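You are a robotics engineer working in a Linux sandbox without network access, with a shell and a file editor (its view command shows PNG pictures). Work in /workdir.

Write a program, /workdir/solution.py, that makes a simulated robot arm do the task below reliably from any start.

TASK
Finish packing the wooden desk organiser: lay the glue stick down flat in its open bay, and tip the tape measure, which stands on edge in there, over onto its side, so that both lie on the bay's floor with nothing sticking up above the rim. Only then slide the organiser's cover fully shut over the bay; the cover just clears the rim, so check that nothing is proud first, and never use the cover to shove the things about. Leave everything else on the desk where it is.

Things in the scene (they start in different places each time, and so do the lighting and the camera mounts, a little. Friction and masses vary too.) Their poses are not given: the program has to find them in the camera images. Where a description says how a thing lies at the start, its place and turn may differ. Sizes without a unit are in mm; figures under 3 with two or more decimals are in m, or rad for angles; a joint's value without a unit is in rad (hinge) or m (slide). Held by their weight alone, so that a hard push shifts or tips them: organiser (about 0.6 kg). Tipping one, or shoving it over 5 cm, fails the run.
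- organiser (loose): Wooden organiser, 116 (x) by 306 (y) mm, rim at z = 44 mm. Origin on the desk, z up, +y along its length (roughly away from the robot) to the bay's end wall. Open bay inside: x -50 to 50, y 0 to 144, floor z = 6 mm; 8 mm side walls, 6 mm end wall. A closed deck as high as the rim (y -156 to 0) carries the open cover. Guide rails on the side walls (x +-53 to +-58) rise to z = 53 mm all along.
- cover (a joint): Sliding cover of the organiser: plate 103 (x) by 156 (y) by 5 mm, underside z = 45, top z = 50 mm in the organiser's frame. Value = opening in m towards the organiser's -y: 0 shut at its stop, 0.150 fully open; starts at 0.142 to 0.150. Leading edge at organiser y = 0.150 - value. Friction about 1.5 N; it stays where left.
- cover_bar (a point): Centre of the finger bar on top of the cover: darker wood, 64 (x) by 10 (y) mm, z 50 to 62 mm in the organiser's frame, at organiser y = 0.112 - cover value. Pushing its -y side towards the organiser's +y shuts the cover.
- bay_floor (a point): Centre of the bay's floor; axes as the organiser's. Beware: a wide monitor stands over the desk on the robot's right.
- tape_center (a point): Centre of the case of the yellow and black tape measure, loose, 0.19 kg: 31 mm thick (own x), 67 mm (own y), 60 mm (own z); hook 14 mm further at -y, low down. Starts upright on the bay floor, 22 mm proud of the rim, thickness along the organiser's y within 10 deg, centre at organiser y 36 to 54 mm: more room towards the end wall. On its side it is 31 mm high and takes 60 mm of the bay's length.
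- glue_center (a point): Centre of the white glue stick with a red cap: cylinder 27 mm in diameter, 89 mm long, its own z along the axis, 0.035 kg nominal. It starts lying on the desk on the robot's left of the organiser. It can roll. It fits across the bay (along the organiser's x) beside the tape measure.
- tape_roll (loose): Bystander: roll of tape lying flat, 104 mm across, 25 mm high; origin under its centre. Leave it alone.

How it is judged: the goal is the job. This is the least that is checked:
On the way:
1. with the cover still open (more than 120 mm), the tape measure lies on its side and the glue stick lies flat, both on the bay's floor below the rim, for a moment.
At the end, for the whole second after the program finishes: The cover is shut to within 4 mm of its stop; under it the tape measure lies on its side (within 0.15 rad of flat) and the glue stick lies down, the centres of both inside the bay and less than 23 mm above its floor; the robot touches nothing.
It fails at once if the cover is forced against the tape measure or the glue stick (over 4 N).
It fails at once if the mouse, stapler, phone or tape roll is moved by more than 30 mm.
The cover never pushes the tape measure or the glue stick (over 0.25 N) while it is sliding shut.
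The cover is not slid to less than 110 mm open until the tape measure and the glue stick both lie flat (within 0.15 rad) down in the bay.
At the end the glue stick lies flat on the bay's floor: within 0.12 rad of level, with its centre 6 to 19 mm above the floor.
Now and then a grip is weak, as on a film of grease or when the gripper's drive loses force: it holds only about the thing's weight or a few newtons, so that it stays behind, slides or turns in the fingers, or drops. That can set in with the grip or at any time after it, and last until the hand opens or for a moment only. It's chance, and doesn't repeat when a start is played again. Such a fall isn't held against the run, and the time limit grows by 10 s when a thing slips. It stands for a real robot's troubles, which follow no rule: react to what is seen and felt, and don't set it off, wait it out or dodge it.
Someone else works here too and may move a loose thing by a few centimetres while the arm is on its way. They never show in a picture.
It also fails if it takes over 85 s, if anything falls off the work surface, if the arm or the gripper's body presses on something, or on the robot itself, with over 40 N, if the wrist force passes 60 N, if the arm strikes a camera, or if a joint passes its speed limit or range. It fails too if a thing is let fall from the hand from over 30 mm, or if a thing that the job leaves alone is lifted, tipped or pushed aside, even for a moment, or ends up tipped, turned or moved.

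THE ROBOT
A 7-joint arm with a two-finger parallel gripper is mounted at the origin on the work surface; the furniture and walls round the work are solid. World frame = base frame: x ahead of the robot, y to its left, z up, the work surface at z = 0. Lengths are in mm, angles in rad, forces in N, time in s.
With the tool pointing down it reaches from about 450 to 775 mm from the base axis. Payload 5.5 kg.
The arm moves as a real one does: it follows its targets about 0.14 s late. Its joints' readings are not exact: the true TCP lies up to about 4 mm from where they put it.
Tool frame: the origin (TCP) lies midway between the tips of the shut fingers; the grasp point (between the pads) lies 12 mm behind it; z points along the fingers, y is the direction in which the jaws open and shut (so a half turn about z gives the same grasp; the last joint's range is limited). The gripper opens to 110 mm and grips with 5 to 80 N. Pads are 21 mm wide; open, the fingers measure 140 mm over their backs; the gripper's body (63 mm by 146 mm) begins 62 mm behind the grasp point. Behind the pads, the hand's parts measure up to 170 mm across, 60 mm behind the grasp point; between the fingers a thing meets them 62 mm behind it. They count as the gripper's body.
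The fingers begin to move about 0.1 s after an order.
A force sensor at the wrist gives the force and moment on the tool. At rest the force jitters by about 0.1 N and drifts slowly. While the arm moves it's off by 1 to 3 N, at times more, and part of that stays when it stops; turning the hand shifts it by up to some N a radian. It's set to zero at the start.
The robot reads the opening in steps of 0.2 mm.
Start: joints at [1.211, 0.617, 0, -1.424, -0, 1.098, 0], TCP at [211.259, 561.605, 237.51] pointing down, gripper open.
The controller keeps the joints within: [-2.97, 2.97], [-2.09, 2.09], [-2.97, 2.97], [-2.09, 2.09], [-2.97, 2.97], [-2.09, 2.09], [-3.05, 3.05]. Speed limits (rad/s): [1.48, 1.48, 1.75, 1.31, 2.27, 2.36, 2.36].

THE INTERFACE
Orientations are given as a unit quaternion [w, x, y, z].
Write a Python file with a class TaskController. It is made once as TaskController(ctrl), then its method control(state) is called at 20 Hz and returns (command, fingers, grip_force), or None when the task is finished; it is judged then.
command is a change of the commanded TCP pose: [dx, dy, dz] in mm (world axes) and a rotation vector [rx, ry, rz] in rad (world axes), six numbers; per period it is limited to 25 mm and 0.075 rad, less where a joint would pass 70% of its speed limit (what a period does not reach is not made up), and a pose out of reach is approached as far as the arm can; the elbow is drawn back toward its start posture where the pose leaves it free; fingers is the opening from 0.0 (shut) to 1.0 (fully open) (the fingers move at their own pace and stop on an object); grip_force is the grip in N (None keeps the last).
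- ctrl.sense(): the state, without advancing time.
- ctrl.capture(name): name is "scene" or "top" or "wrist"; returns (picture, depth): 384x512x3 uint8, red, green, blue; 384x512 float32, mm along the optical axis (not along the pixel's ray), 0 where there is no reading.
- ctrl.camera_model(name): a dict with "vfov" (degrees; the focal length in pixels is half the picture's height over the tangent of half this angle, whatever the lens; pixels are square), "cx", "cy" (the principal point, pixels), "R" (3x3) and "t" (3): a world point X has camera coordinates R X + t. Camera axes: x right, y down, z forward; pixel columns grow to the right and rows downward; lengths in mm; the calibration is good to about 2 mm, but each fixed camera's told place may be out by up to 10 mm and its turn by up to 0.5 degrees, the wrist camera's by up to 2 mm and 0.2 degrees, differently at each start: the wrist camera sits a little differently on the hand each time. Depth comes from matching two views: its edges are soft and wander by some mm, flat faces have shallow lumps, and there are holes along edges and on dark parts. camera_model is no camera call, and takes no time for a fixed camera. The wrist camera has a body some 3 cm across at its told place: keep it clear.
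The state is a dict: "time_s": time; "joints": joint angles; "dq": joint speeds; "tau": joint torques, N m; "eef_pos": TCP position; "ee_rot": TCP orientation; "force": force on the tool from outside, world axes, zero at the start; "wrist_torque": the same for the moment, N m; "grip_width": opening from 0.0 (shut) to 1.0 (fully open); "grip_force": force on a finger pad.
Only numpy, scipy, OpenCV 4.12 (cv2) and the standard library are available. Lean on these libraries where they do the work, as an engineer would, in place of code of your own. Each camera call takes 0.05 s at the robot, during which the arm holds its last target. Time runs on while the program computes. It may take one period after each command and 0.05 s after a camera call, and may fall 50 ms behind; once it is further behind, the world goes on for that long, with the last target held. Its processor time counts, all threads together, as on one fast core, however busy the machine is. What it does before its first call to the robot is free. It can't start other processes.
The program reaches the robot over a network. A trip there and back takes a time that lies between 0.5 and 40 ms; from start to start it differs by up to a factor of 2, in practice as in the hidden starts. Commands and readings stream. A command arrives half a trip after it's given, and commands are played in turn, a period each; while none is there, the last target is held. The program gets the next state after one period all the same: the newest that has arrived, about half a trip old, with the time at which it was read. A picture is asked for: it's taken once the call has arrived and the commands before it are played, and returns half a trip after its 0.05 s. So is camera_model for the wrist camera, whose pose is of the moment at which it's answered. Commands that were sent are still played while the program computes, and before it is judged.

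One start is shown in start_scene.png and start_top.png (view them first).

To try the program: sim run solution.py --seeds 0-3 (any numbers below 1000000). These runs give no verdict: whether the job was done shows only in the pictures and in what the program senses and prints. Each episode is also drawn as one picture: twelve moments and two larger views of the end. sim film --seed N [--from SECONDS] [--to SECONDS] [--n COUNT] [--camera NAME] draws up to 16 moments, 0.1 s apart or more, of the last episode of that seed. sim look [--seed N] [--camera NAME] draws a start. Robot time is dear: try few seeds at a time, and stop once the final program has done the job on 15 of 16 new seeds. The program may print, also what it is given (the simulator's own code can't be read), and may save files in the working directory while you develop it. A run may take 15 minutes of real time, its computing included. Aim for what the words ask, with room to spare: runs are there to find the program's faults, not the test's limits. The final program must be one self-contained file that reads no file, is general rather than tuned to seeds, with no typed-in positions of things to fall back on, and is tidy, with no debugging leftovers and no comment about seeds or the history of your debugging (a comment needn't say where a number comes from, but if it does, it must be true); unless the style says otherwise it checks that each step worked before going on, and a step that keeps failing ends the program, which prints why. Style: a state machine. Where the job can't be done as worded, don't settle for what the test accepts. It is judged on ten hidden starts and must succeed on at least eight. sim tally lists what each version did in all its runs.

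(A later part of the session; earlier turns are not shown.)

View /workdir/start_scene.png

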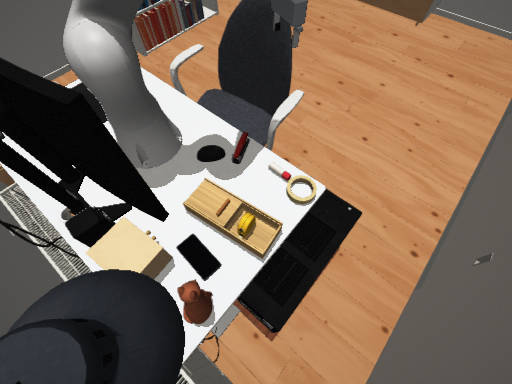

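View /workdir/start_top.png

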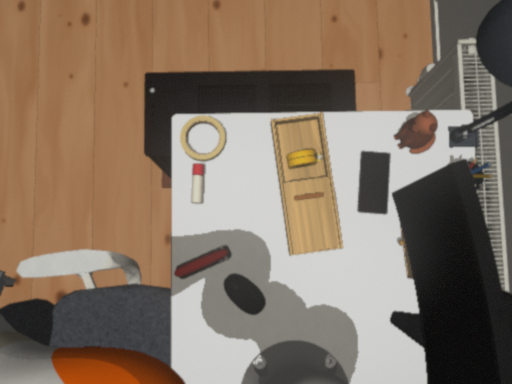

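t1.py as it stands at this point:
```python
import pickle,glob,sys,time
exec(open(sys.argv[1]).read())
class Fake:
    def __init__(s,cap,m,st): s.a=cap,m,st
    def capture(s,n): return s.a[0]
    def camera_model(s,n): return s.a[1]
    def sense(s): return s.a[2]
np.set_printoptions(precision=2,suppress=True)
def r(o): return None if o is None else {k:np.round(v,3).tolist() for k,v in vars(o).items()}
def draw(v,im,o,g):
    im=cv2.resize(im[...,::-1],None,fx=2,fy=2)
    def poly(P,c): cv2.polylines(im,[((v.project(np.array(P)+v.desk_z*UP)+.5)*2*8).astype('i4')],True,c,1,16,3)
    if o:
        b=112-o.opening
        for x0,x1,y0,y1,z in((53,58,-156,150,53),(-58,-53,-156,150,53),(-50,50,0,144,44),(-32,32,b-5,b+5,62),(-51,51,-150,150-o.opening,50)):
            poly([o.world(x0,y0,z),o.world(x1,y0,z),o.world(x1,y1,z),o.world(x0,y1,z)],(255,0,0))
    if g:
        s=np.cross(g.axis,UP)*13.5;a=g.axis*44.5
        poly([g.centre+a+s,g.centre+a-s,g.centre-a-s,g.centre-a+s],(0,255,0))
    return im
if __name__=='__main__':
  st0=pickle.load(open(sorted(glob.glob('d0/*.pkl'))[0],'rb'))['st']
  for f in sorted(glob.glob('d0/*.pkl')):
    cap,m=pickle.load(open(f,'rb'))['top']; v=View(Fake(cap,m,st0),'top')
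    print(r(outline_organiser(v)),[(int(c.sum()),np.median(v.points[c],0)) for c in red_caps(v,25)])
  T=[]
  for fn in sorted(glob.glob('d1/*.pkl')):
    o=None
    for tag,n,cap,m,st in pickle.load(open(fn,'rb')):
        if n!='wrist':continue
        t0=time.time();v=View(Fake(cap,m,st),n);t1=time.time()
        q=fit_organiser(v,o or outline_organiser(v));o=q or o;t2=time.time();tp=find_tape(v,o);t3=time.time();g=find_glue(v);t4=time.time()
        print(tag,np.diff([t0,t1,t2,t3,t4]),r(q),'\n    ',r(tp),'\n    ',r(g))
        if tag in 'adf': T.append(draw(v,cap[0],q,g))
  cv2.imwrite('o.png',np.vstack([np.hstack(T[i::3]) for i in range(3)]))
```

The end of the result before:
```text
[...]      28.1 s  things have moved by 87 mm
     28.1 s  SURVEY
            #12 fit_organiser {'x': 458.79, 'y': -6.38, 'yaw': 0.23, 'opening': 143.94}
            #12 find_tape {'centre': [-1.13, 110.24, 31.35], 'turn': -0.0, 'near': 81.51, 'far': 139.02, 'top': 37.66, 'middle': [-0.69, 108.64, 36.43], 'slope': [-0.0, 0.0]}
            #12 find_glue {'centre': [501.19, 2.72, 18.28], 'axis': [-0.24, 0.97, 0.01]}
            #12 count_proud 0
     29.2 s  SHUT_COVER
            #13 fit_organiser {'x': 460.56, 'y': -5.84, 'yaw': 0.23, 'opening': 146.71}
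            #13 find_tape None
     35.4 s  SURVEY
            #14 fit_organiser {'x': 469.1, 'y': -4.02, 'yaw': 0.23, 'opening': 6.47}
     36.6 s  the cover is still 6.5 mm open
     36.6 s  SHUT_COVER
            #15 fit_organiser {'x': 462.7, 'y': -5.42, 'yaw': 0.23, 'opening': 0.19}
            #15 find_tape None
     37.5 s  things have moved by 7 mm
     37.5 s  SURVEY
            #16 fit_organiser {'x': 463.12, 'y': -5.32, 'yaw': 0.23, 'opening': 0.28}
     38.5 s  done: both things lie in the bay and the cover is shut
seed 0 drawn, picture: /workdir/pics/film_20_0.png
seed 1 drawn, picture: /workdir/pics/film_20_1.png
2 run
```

View /workdir/pics/film_20_1.png

```bash
cd /workdir; cat > sh.py <<'E'
import sys
a=sys.argv[1:]; sys.argv=['','solution.py']
exec(open('t1.py').read().split("if __name__")[0])
L=pickle.load(open(glob.glob('logs/*%s.pkl'%a[0])[0],'rb'))
want=[int(i) for i in a[1].split(',')]; T=[];o=None
for i,(n,cap,m,st) in enumerate(L['v']):
    v=View(Fake(cap,m,st),n)
    if n=='top': o=outline_organiser(v); continue
    if i in want:
        q=fit_organiser(v,o) ; im=draw(v,cap[0],q,find_glue(v) or find_held_glue(v))
        M=np.zeros((384,512,3),'u1');M[v.valid]=50;M[v.wood]=(40,90,140);M[v.yellow]=(0,255,255);M[v.red]=(0,0,255);M[v.white]=200
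        z=cv2.applyColorMap(np.clip((v.height+10)*3,0,255).astype('u1'),2); z[~v.valid]=0
        T.append(np.hstack([im,np.vstack([M,z])])); print(i,r(q))
    if v.tcp[2]>140: o=fit_organiser(v,o) or o
if len(T)%2: T.append(T[0]*0)
im=np.vstack([np.hstack(T[i:i+2]) for i in range(0,len(T),2)])
cv2.imwrite('o.png',cv2.resize(im,None,fx=.65,fy=.65,interpolation=cv2.INTER_AREA))
E
python3 sh.py 24511 3,9,10,11,14,16
cat > tr.py <<'E'
import pickle,glob,sys,numpy as np
np.set_printoptions(precision=2,suppress=True,linewidth=200)
S=np.array(pickle.load(open(glob.glob('logs/*%s.pkl'%sys.argv[1])[0],'rb'))['s'])
for a,b in zip(sys.argv[2::2],sys.argv[3::2]): print(S[(S[:,0]>float(a))&(S[:,0]<float(b))][::2,:9])
print(S[:,9:].min(0),S[:,9:].max(0))
E
python3 tr.py 23946 4.6 6.7 16.8 19.2 24.5 28.3; python3 tr.py 24511 9.8 11.5 33.5 35.5
```

View /workdir/o.png

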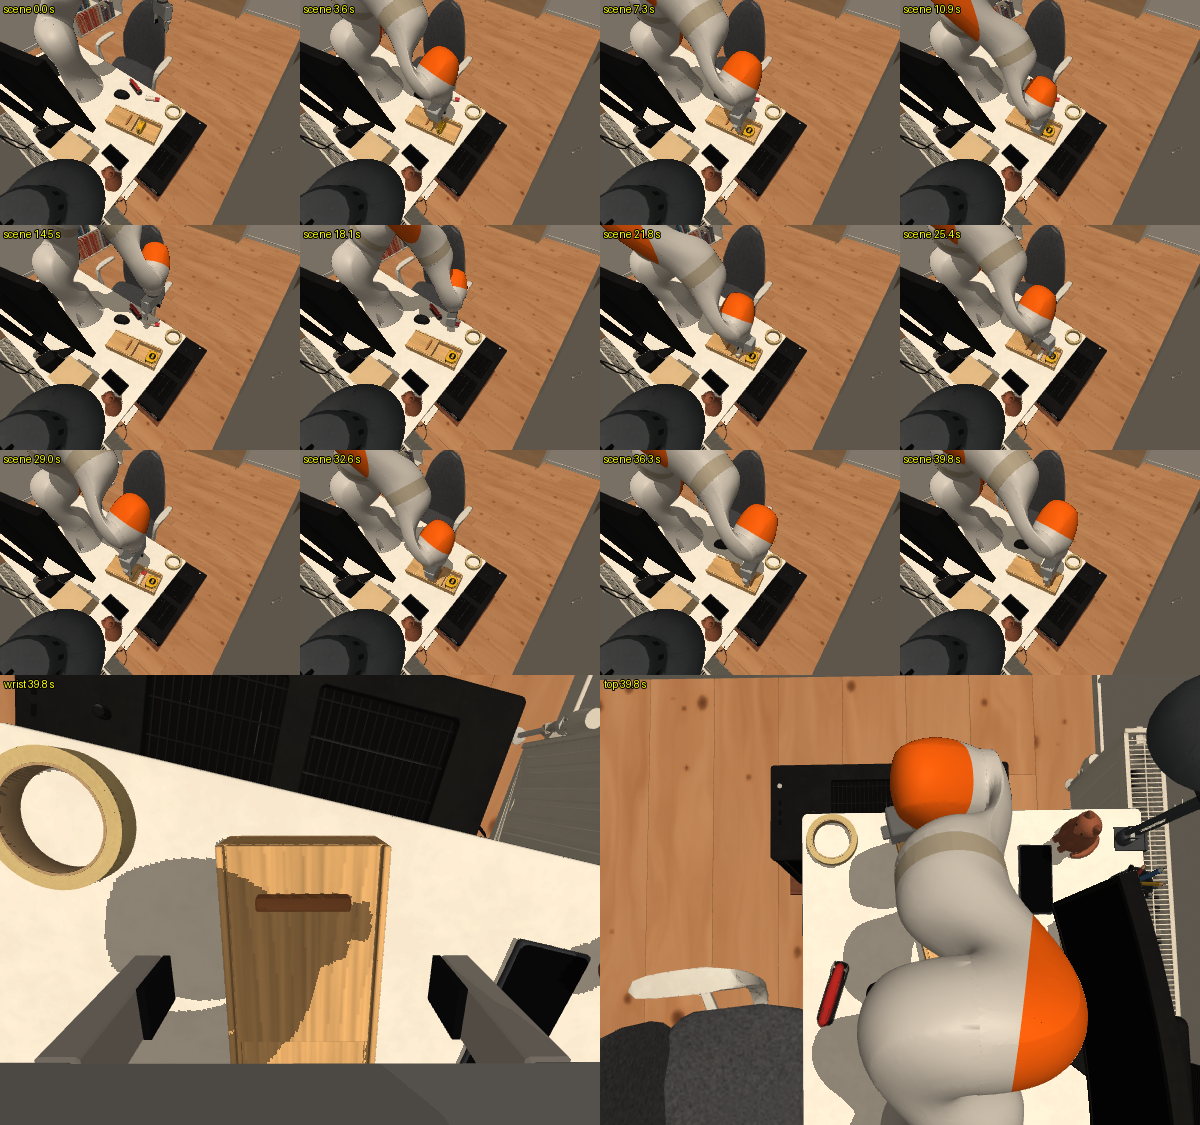

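```text
3 {'x': 458.586, 'y': -6.868, 'yaw': 0.229, 'opening': 143.955}
9 {'x': 456.562, 'y': -8.933, 'yaw': 0.228, 'opening': 143.108}
10 {'x': 458.548, 'y': -6.97, 'yaw': 0.228, 'opening': 143.933}
11 {'x': 373.338, 'y': -25.815, 'yaw': 0.225, 'opening': 57.147}
14 {'x': 463.223, 'y': -5.478, 'yaw': 0.232, 'opening': 0.406}
16 {'x': 463.115, 'y': -5.316, 'yaw': 0.229, 'opening': 0.265}
[[ 4.63  1.13 19.81 74.79  0.23  0.88 -0.07  0.51  0.  ]
 [ 4.73  1.13 19.8  71.46  0.73  1.06  0.33  0.51  0.  ]
 [ 4.83  1.13 19.8  68.08  0.59  0.76 -0.21  0.51  0.  ]
 [ 4.93  1.14 19.79 64.69 -0.15  0.94  0.1   0.51  0.  ]
 [ 5.03  1.13 19.8  61.29  0.62  0.94 -0.15  0.51  0.  ]
 [ 5.13  1.13 19.8  57.91  0.95 -0.11 -0.91  0.51  0.  ]
 [ 5.23  1.08 20.73 55.77  0.88  0.62 -0.12  0.51  0.  ]
 [ 5.33  0.95 22.99 55.3   0.53  0.54 -0.67  0.51  0.  ]
 [ 5.43  0.79 25.83 55.86  0.58  0.59 -0.28  0.51  0.  ]
 [ 5.53  0.62 28.83 56.8   0.93  0.63 -0.    0.51  0.12]
 [ 5.63  0.44 31.89 57.84  0.53 -0.32  0.09  0.51  0.21]
 [ 5.73  0.24 34.94 58.92  0.4   0.74  1.33  0.51  0.3 ]
 [ 5.83  0.06 38.03 59.99  0.5   0.65 -0.38  0.51  0.11]
 [ 5.93 -0.1  41.11 61.06  0.1   0.92  0.23  0.51  0.07]
 [ 6.03 -0.3  44.33 61.74  0.18  0.53  0.29  0.51  0.13]
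 [ 6.13 -0.49 47.7  61.94  0.69  0.21  0.09  0.51  0.07]
 [ 6.23 -0.67 51.11 61.98  0.96  0.3   0.1   0.51  0.  ]
 [ 6.33 -0.86 54.52 61.99  0.83  0.39  0.31  0.51  0.  ]
 [ 6.43 -1.05 57.95 61.99  0.68  0.28 -0.28  0.51  0.  ]
 [ 6.53 -1.25 61.37 62.    1.13  0.27  0.1   0.51  0.  ]
 [ 6.63 -1.44 64.78 62.01  0.39  0.82 -0.32  0.51  0.  ]]
[[16.83 -0.34 35.28 51.42 -0.34 -0.07 -0.31 25.36 20.  ]
 [16.93 -0.33 35.29 47.96  0.31  0.49 -0.55 25.36 20.  ]
 [17.03 -0.34 35.29 44.48  0.09 -0.33  0.47 25.36 20.  ]
 [17.13 -0.34 35.29 41.01 -0.25 -0.26  0.45 25.36 20.  ]
 [17.23 -0.34 35.28 37.54  0.35  0.07 -0.2  25.36 20.  ]
 [17.33 -0.34 35.29 34.07 -0.07 -0.11 -0.73 25.36 20.  ]
 [17.43 -0.34 35.29 30.6   0.24 -0.31 -0.95 25.36 20.  ]
 [17.53 -0.34 35.29 27.14 -0.42 -0.09 -1.41 25.36 20.  ]
 [17.63 -0.34 35.29 23.66 -0.7  -0.27 -0.83 25.36 20.  ]
 [17.73 -0.34 35.29 20.2  -0.35 -0.6  -0.62 25.36 20.  ]
 [17.83 -0.32 35.26 17.01 -0.42 -0.28 -0.72 25.36 20.  ]
 [17.93 -0.32 35.25 15.29 -0.36 -0.14 -0.26 25.36 20.  ]
 [18.03 -0.32 35.27 14.27 -0.04 -0.09 -0.05 25.36 20.  ]
 [18.13 -0.32 35.28 13.44 -0.13 -0.3  -0.17 25.36 20.  ]
 [18.23 -0.33 35.29 12.64  0.44 -0.24 -0.53 25.36 20.  ]
 [18.33 -0.33 35.29 11.85  0.2   0.14 -0.24 25.36 20.  ]
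 [18.43 -0.33 35.28 11.06  0.1  -0.38 -0.12 25.36 20.  ]
 [18.53 -0.32 35.28 10.36  0.02 -0.14 -0.   25.36 20.  ]
 [18.63 -0.33 35.29 10.13  0.29 -0.96  4.55 25.36 20.  ]
 [18.73 -0.33 35.3  10.03 -0.29 -0.13  0.29 32.    0.  ]
 [18.83 -0.32 35.3  10.01 -0.15 -0.29  0.21 32.85  0.  ]
 [18.93 -0.33 35.3  10.01 -0.01 -0.14  0.06 33.02  0.  ]
 [19.03 -0.33 35.29 10.01  0.04 -0.16  0.05 33.02  0.  ]
 [19.13 -0.31 35.25 10.33  0.11 -0.11 -0.63 33.02  0.  ]]
[[ 24.55   0.27 -31.28  55.39   1.84  -0.72   1.51   0.51   0.86]
 [ 24.65   0.27 -26.07  55.38   1.93  -1.61   1.22   0.51   0.85]
 [ 24.75   0.27 -20.85  55.38   2.51  -1.53   0.59   0.51   0.84]
 [ 24.85   0.27 -15.63  55.37   2.14  -0.71   0.32   0.51   0.84]
 [ 24.95   0.26 -10.41  55.37   2.1   -0.89   0.45   0.51   0.83]
 [ 25.05   0.26  -5.19  55.37   2.11  -0.82   0.28   0.51   0.82]
 [ 25.15   0.25   0.03  55.36   2.66  -1.13   0.51   0.51   0.82]
 [ 25.25   0.24   5.25  55.37   3.13  -0.05   0.67   0.51   0.82]
 [ 25.35   0.24  10.48  55.36   2.68  -1.84   0.57   0.51   0.82]
 [ 25.45   0.23  15.7   55.36   2.14  -1.13   0.07   0.51   0.82]
 [ 25.55   0.22  20.92  55.36   2.56  -0.6    0.01   0.51   0.82]
 [ 25.65   0.22  26.14  55.36   2.2   -1.01   0.2    0.51   0.82]
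 [ 25.75   0.21  31.36  55.36   2.2   -1.47   1.12   0.51   0.82]
 [ 25.85   0.19  36.59  55.36   2.51  -0.78   0.48   0.51   0.82]
 [ 25.95   0.19  41.81  55.36   1.94  -0.68   0.93   0.51   0.82]
 [ 26.05   0.18  47.04  55.36   2.61  -1.25   0.51   0.51   0.82]
 [ 26.15   0.17  52.26  55.37   2.57  -0.51   0.22   0.51   0.83]
 [ 26.25   0.16  57.49  55.37   2.35  -0.96   0.82   0.51   0.83]
 [ 26.35   0.15  62.71  55.36   2.5   -0.61   0.52   0.51   0.83]
 [ 26.45   0.14  67.94  55.37   2.29  -0.72   0.57   0.51   0.83]
 [ 26.55   0.13  73.16  55.37   1.9   -0.84   0.2    0.51   0.83]
 [ 26.65   0.12  78.39  55.37   1.55  -1.03   0.84   0.51   0.84]
 [ 26.75   0.11  83.6   55.37   2.53  -0.6    0.45   0.51   0.83]
 [ 26.85   0.12  87.65  55.37   2.14  -1.21   0.64   0.51   0.8 ]
 [ 26.95   0.12  89.43  55.37   2.09  -0.87   0.78   0.51   0.8 ]
 [ 27.05   0.12  90.38  55.37   2.08  -0.94   0.81   0.51   0.79]
 [ 27.15   0.12  91.12  55.38   2.07  -0.67   0.75   0.51   0.79]
 [ 27.25   0.12  91.89  55.38   2.12  -0.63   0.38   0.51   0.79]
 [ 27.35   0.12  92.67  55.38   1.98  -0.73   0.4    0.51   0.79]
 [ 27.45   0.13  93.46  55.38   2.06  -0.8    0.96   0.51   0.79]
 [ 27.55   0.13  94.25  55.38   1.66  -0.95   0.66   0.51   0.79]
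 [ 27.65   0.11  95.04  55.38   1.97  -0.99   0.78   0.51   0.79]
 [ 27.75   0.12  95.83  55.38   2.11  -1.03   0.83   0.51   0.79]
 [ 27.85   0.05  96.54  55.37   0.78  -2.44   1.16   0.51   1.34]
 [ 27.95   0.02  97.03  55.36   0.72  -0.28   1.02   0.51   0.74]
 [ 28.05   0.05  95.45  55.35   0.47   1.     0.4    0.51   0.  ]
 [ 28.15   0.03  92.89  55.7    0.32   0.66  -1.64   0.51   0.  ]
 [ 28.25   0.09  91.78  59.19   0.81   0.23  -1.89   0.51   0.  ]]
[-0.21  0.42 -0.32 -2.03 -0.35  0.45 -1.21] [ 1.21  0.86  0.33 -1.42  0.24  1.1   0.79]
[[ 9.81 -0.36 43.48 47.18  0.33 -0.25  0.71  0.51  0.  ]
 [ 9.91 -0.36 43.48 43.68 -0.14 -0.57 -0.05  0.51  0.  ]
 [10.01 -0.35 43.48 40.19 -0.16 -0.2   0.04  0.51  0.  ]
 [10.11 -0.35 43.48 36.7  -0.18 -0.4   0.63  0.51  0.  ]
 [10.21 -0.36 43.48 33.21  0.08 -0.22  0.51  0.51  0.  ]
 [10.31 -0.36 43.48 29.71  0.32  0.11  0.2   0.51  0.  ]
 [10.41 -0.36 43.48 26.22  0.04 -0.33  0.1   0.51  0.  ]
 [10.51 -0.36 43.48 22.73  0.35  0.13  0.01  0.51  0.  ]
 [10.61 -0.37 43.79 19.6   0.   -0.54 -0.85  0.51  0.  ]
 [10.71 -0.39 46.07 18.39  0.15 -0.62  0.24  0.51  0.  ]
 [10.81 -0.39 49.28 18.09 -0.5  -0.8  -0.2   0.51  0.  ]
 [10.91 -0.39 52.69 18.02 -0.03 -1.97  0.58  0.51  0.58]
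 [11.01 -0.4  56.11 17.99  0.13 -1.37  0.21  0.51  0.31]
 [11.11 -0.42 59.59 17.99 -0.19 -1.26  0.52  0.51  0.32]
 [11.21 -0.44 63.07 17.99 -0.01 -1.26  0.81  0.51  0.33]
 [11.31 -0.45 66.54 17.99 -0.69 -1.17  0.57  0.51  0.34]
 [11.41 -0.46 70.   17.99 -0.07 -0.13 -0.35  0.51  0.31]]
[[33.53  0.13 60.02 55.45  0.85 -2.98  1.08  0.51  0.85]
 [33.63  0.13 65.26 55.45  1.71 -1.82  1.88  0.51  0.86]
 [33.73  0.12 70.51 55.45  1.12 -2.44  1.21  0.51  0.86]
 [33.83  0.11 75.75 55.46  1.45 -1.67  1.19  0.51  0.86]
 [33.93  0.11 80.99 55.46  1.65 -2.47  1.85  0.51  0.86]
 [34.03  0.11 85.96 55.46  1.69 -1.52  0.82  0.51  0.83]
 [34.13  0.13 88.74 55.45  1.32 -1.68  1.19  0.51  0.81]
 [34.23  0.1  89.97 55.45  1.45 -2.12  1.41  0.51  0.81]
 [34.33  0.1  90.77 55.45  1.4  -2.22  1.19  0.51  0.81]
 [34.43  0.1  91.52 55.45  1.44 -1.99  1.1   0.51  0.81]
 [34.53  0.1  92.3  55.45  1.23 -1.81  1.21  0.51  0.8 ]
 [34.63  0.08 93.04 55.45  0.06 -3.07  2.19  0.51  1.26]
 [34.73  0.01 93.79 55.44  0.15 -3.    1.61  0.51  1.32]
 [34.83 -0.   94.58 55.44  0.23 -3.04  1.61  0.51  1.32]
 [34.93 -0.   95.37 55.44  0.39 -2.98  1.87  0.51  1.32]
 [35.03 -0.   96.16 55.44  0.27 -3.1   1.76  0.51  1.32]
 [35.13 -0.   96.95 55.44 -0.   -3.    1.84  0.51  1.32]
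 [35.23 -0.   97.74 55.44 -0.17 -3.15  1.83  0.51  1.32]
 [35.33  0.   98.17 55.44  0.21 -0.48  0.85  0.51  0.32]
 [35.43 -0.01 96.36 55.45 -0.43 -0.26  0.34  0.51  0.  ]]
[-0.22  0.41 -0.26 -2.03 -0.33  0.44 -1.72] [ 1.21  0.86  0.31 -1.42  0.2   1.1   0.42]
```

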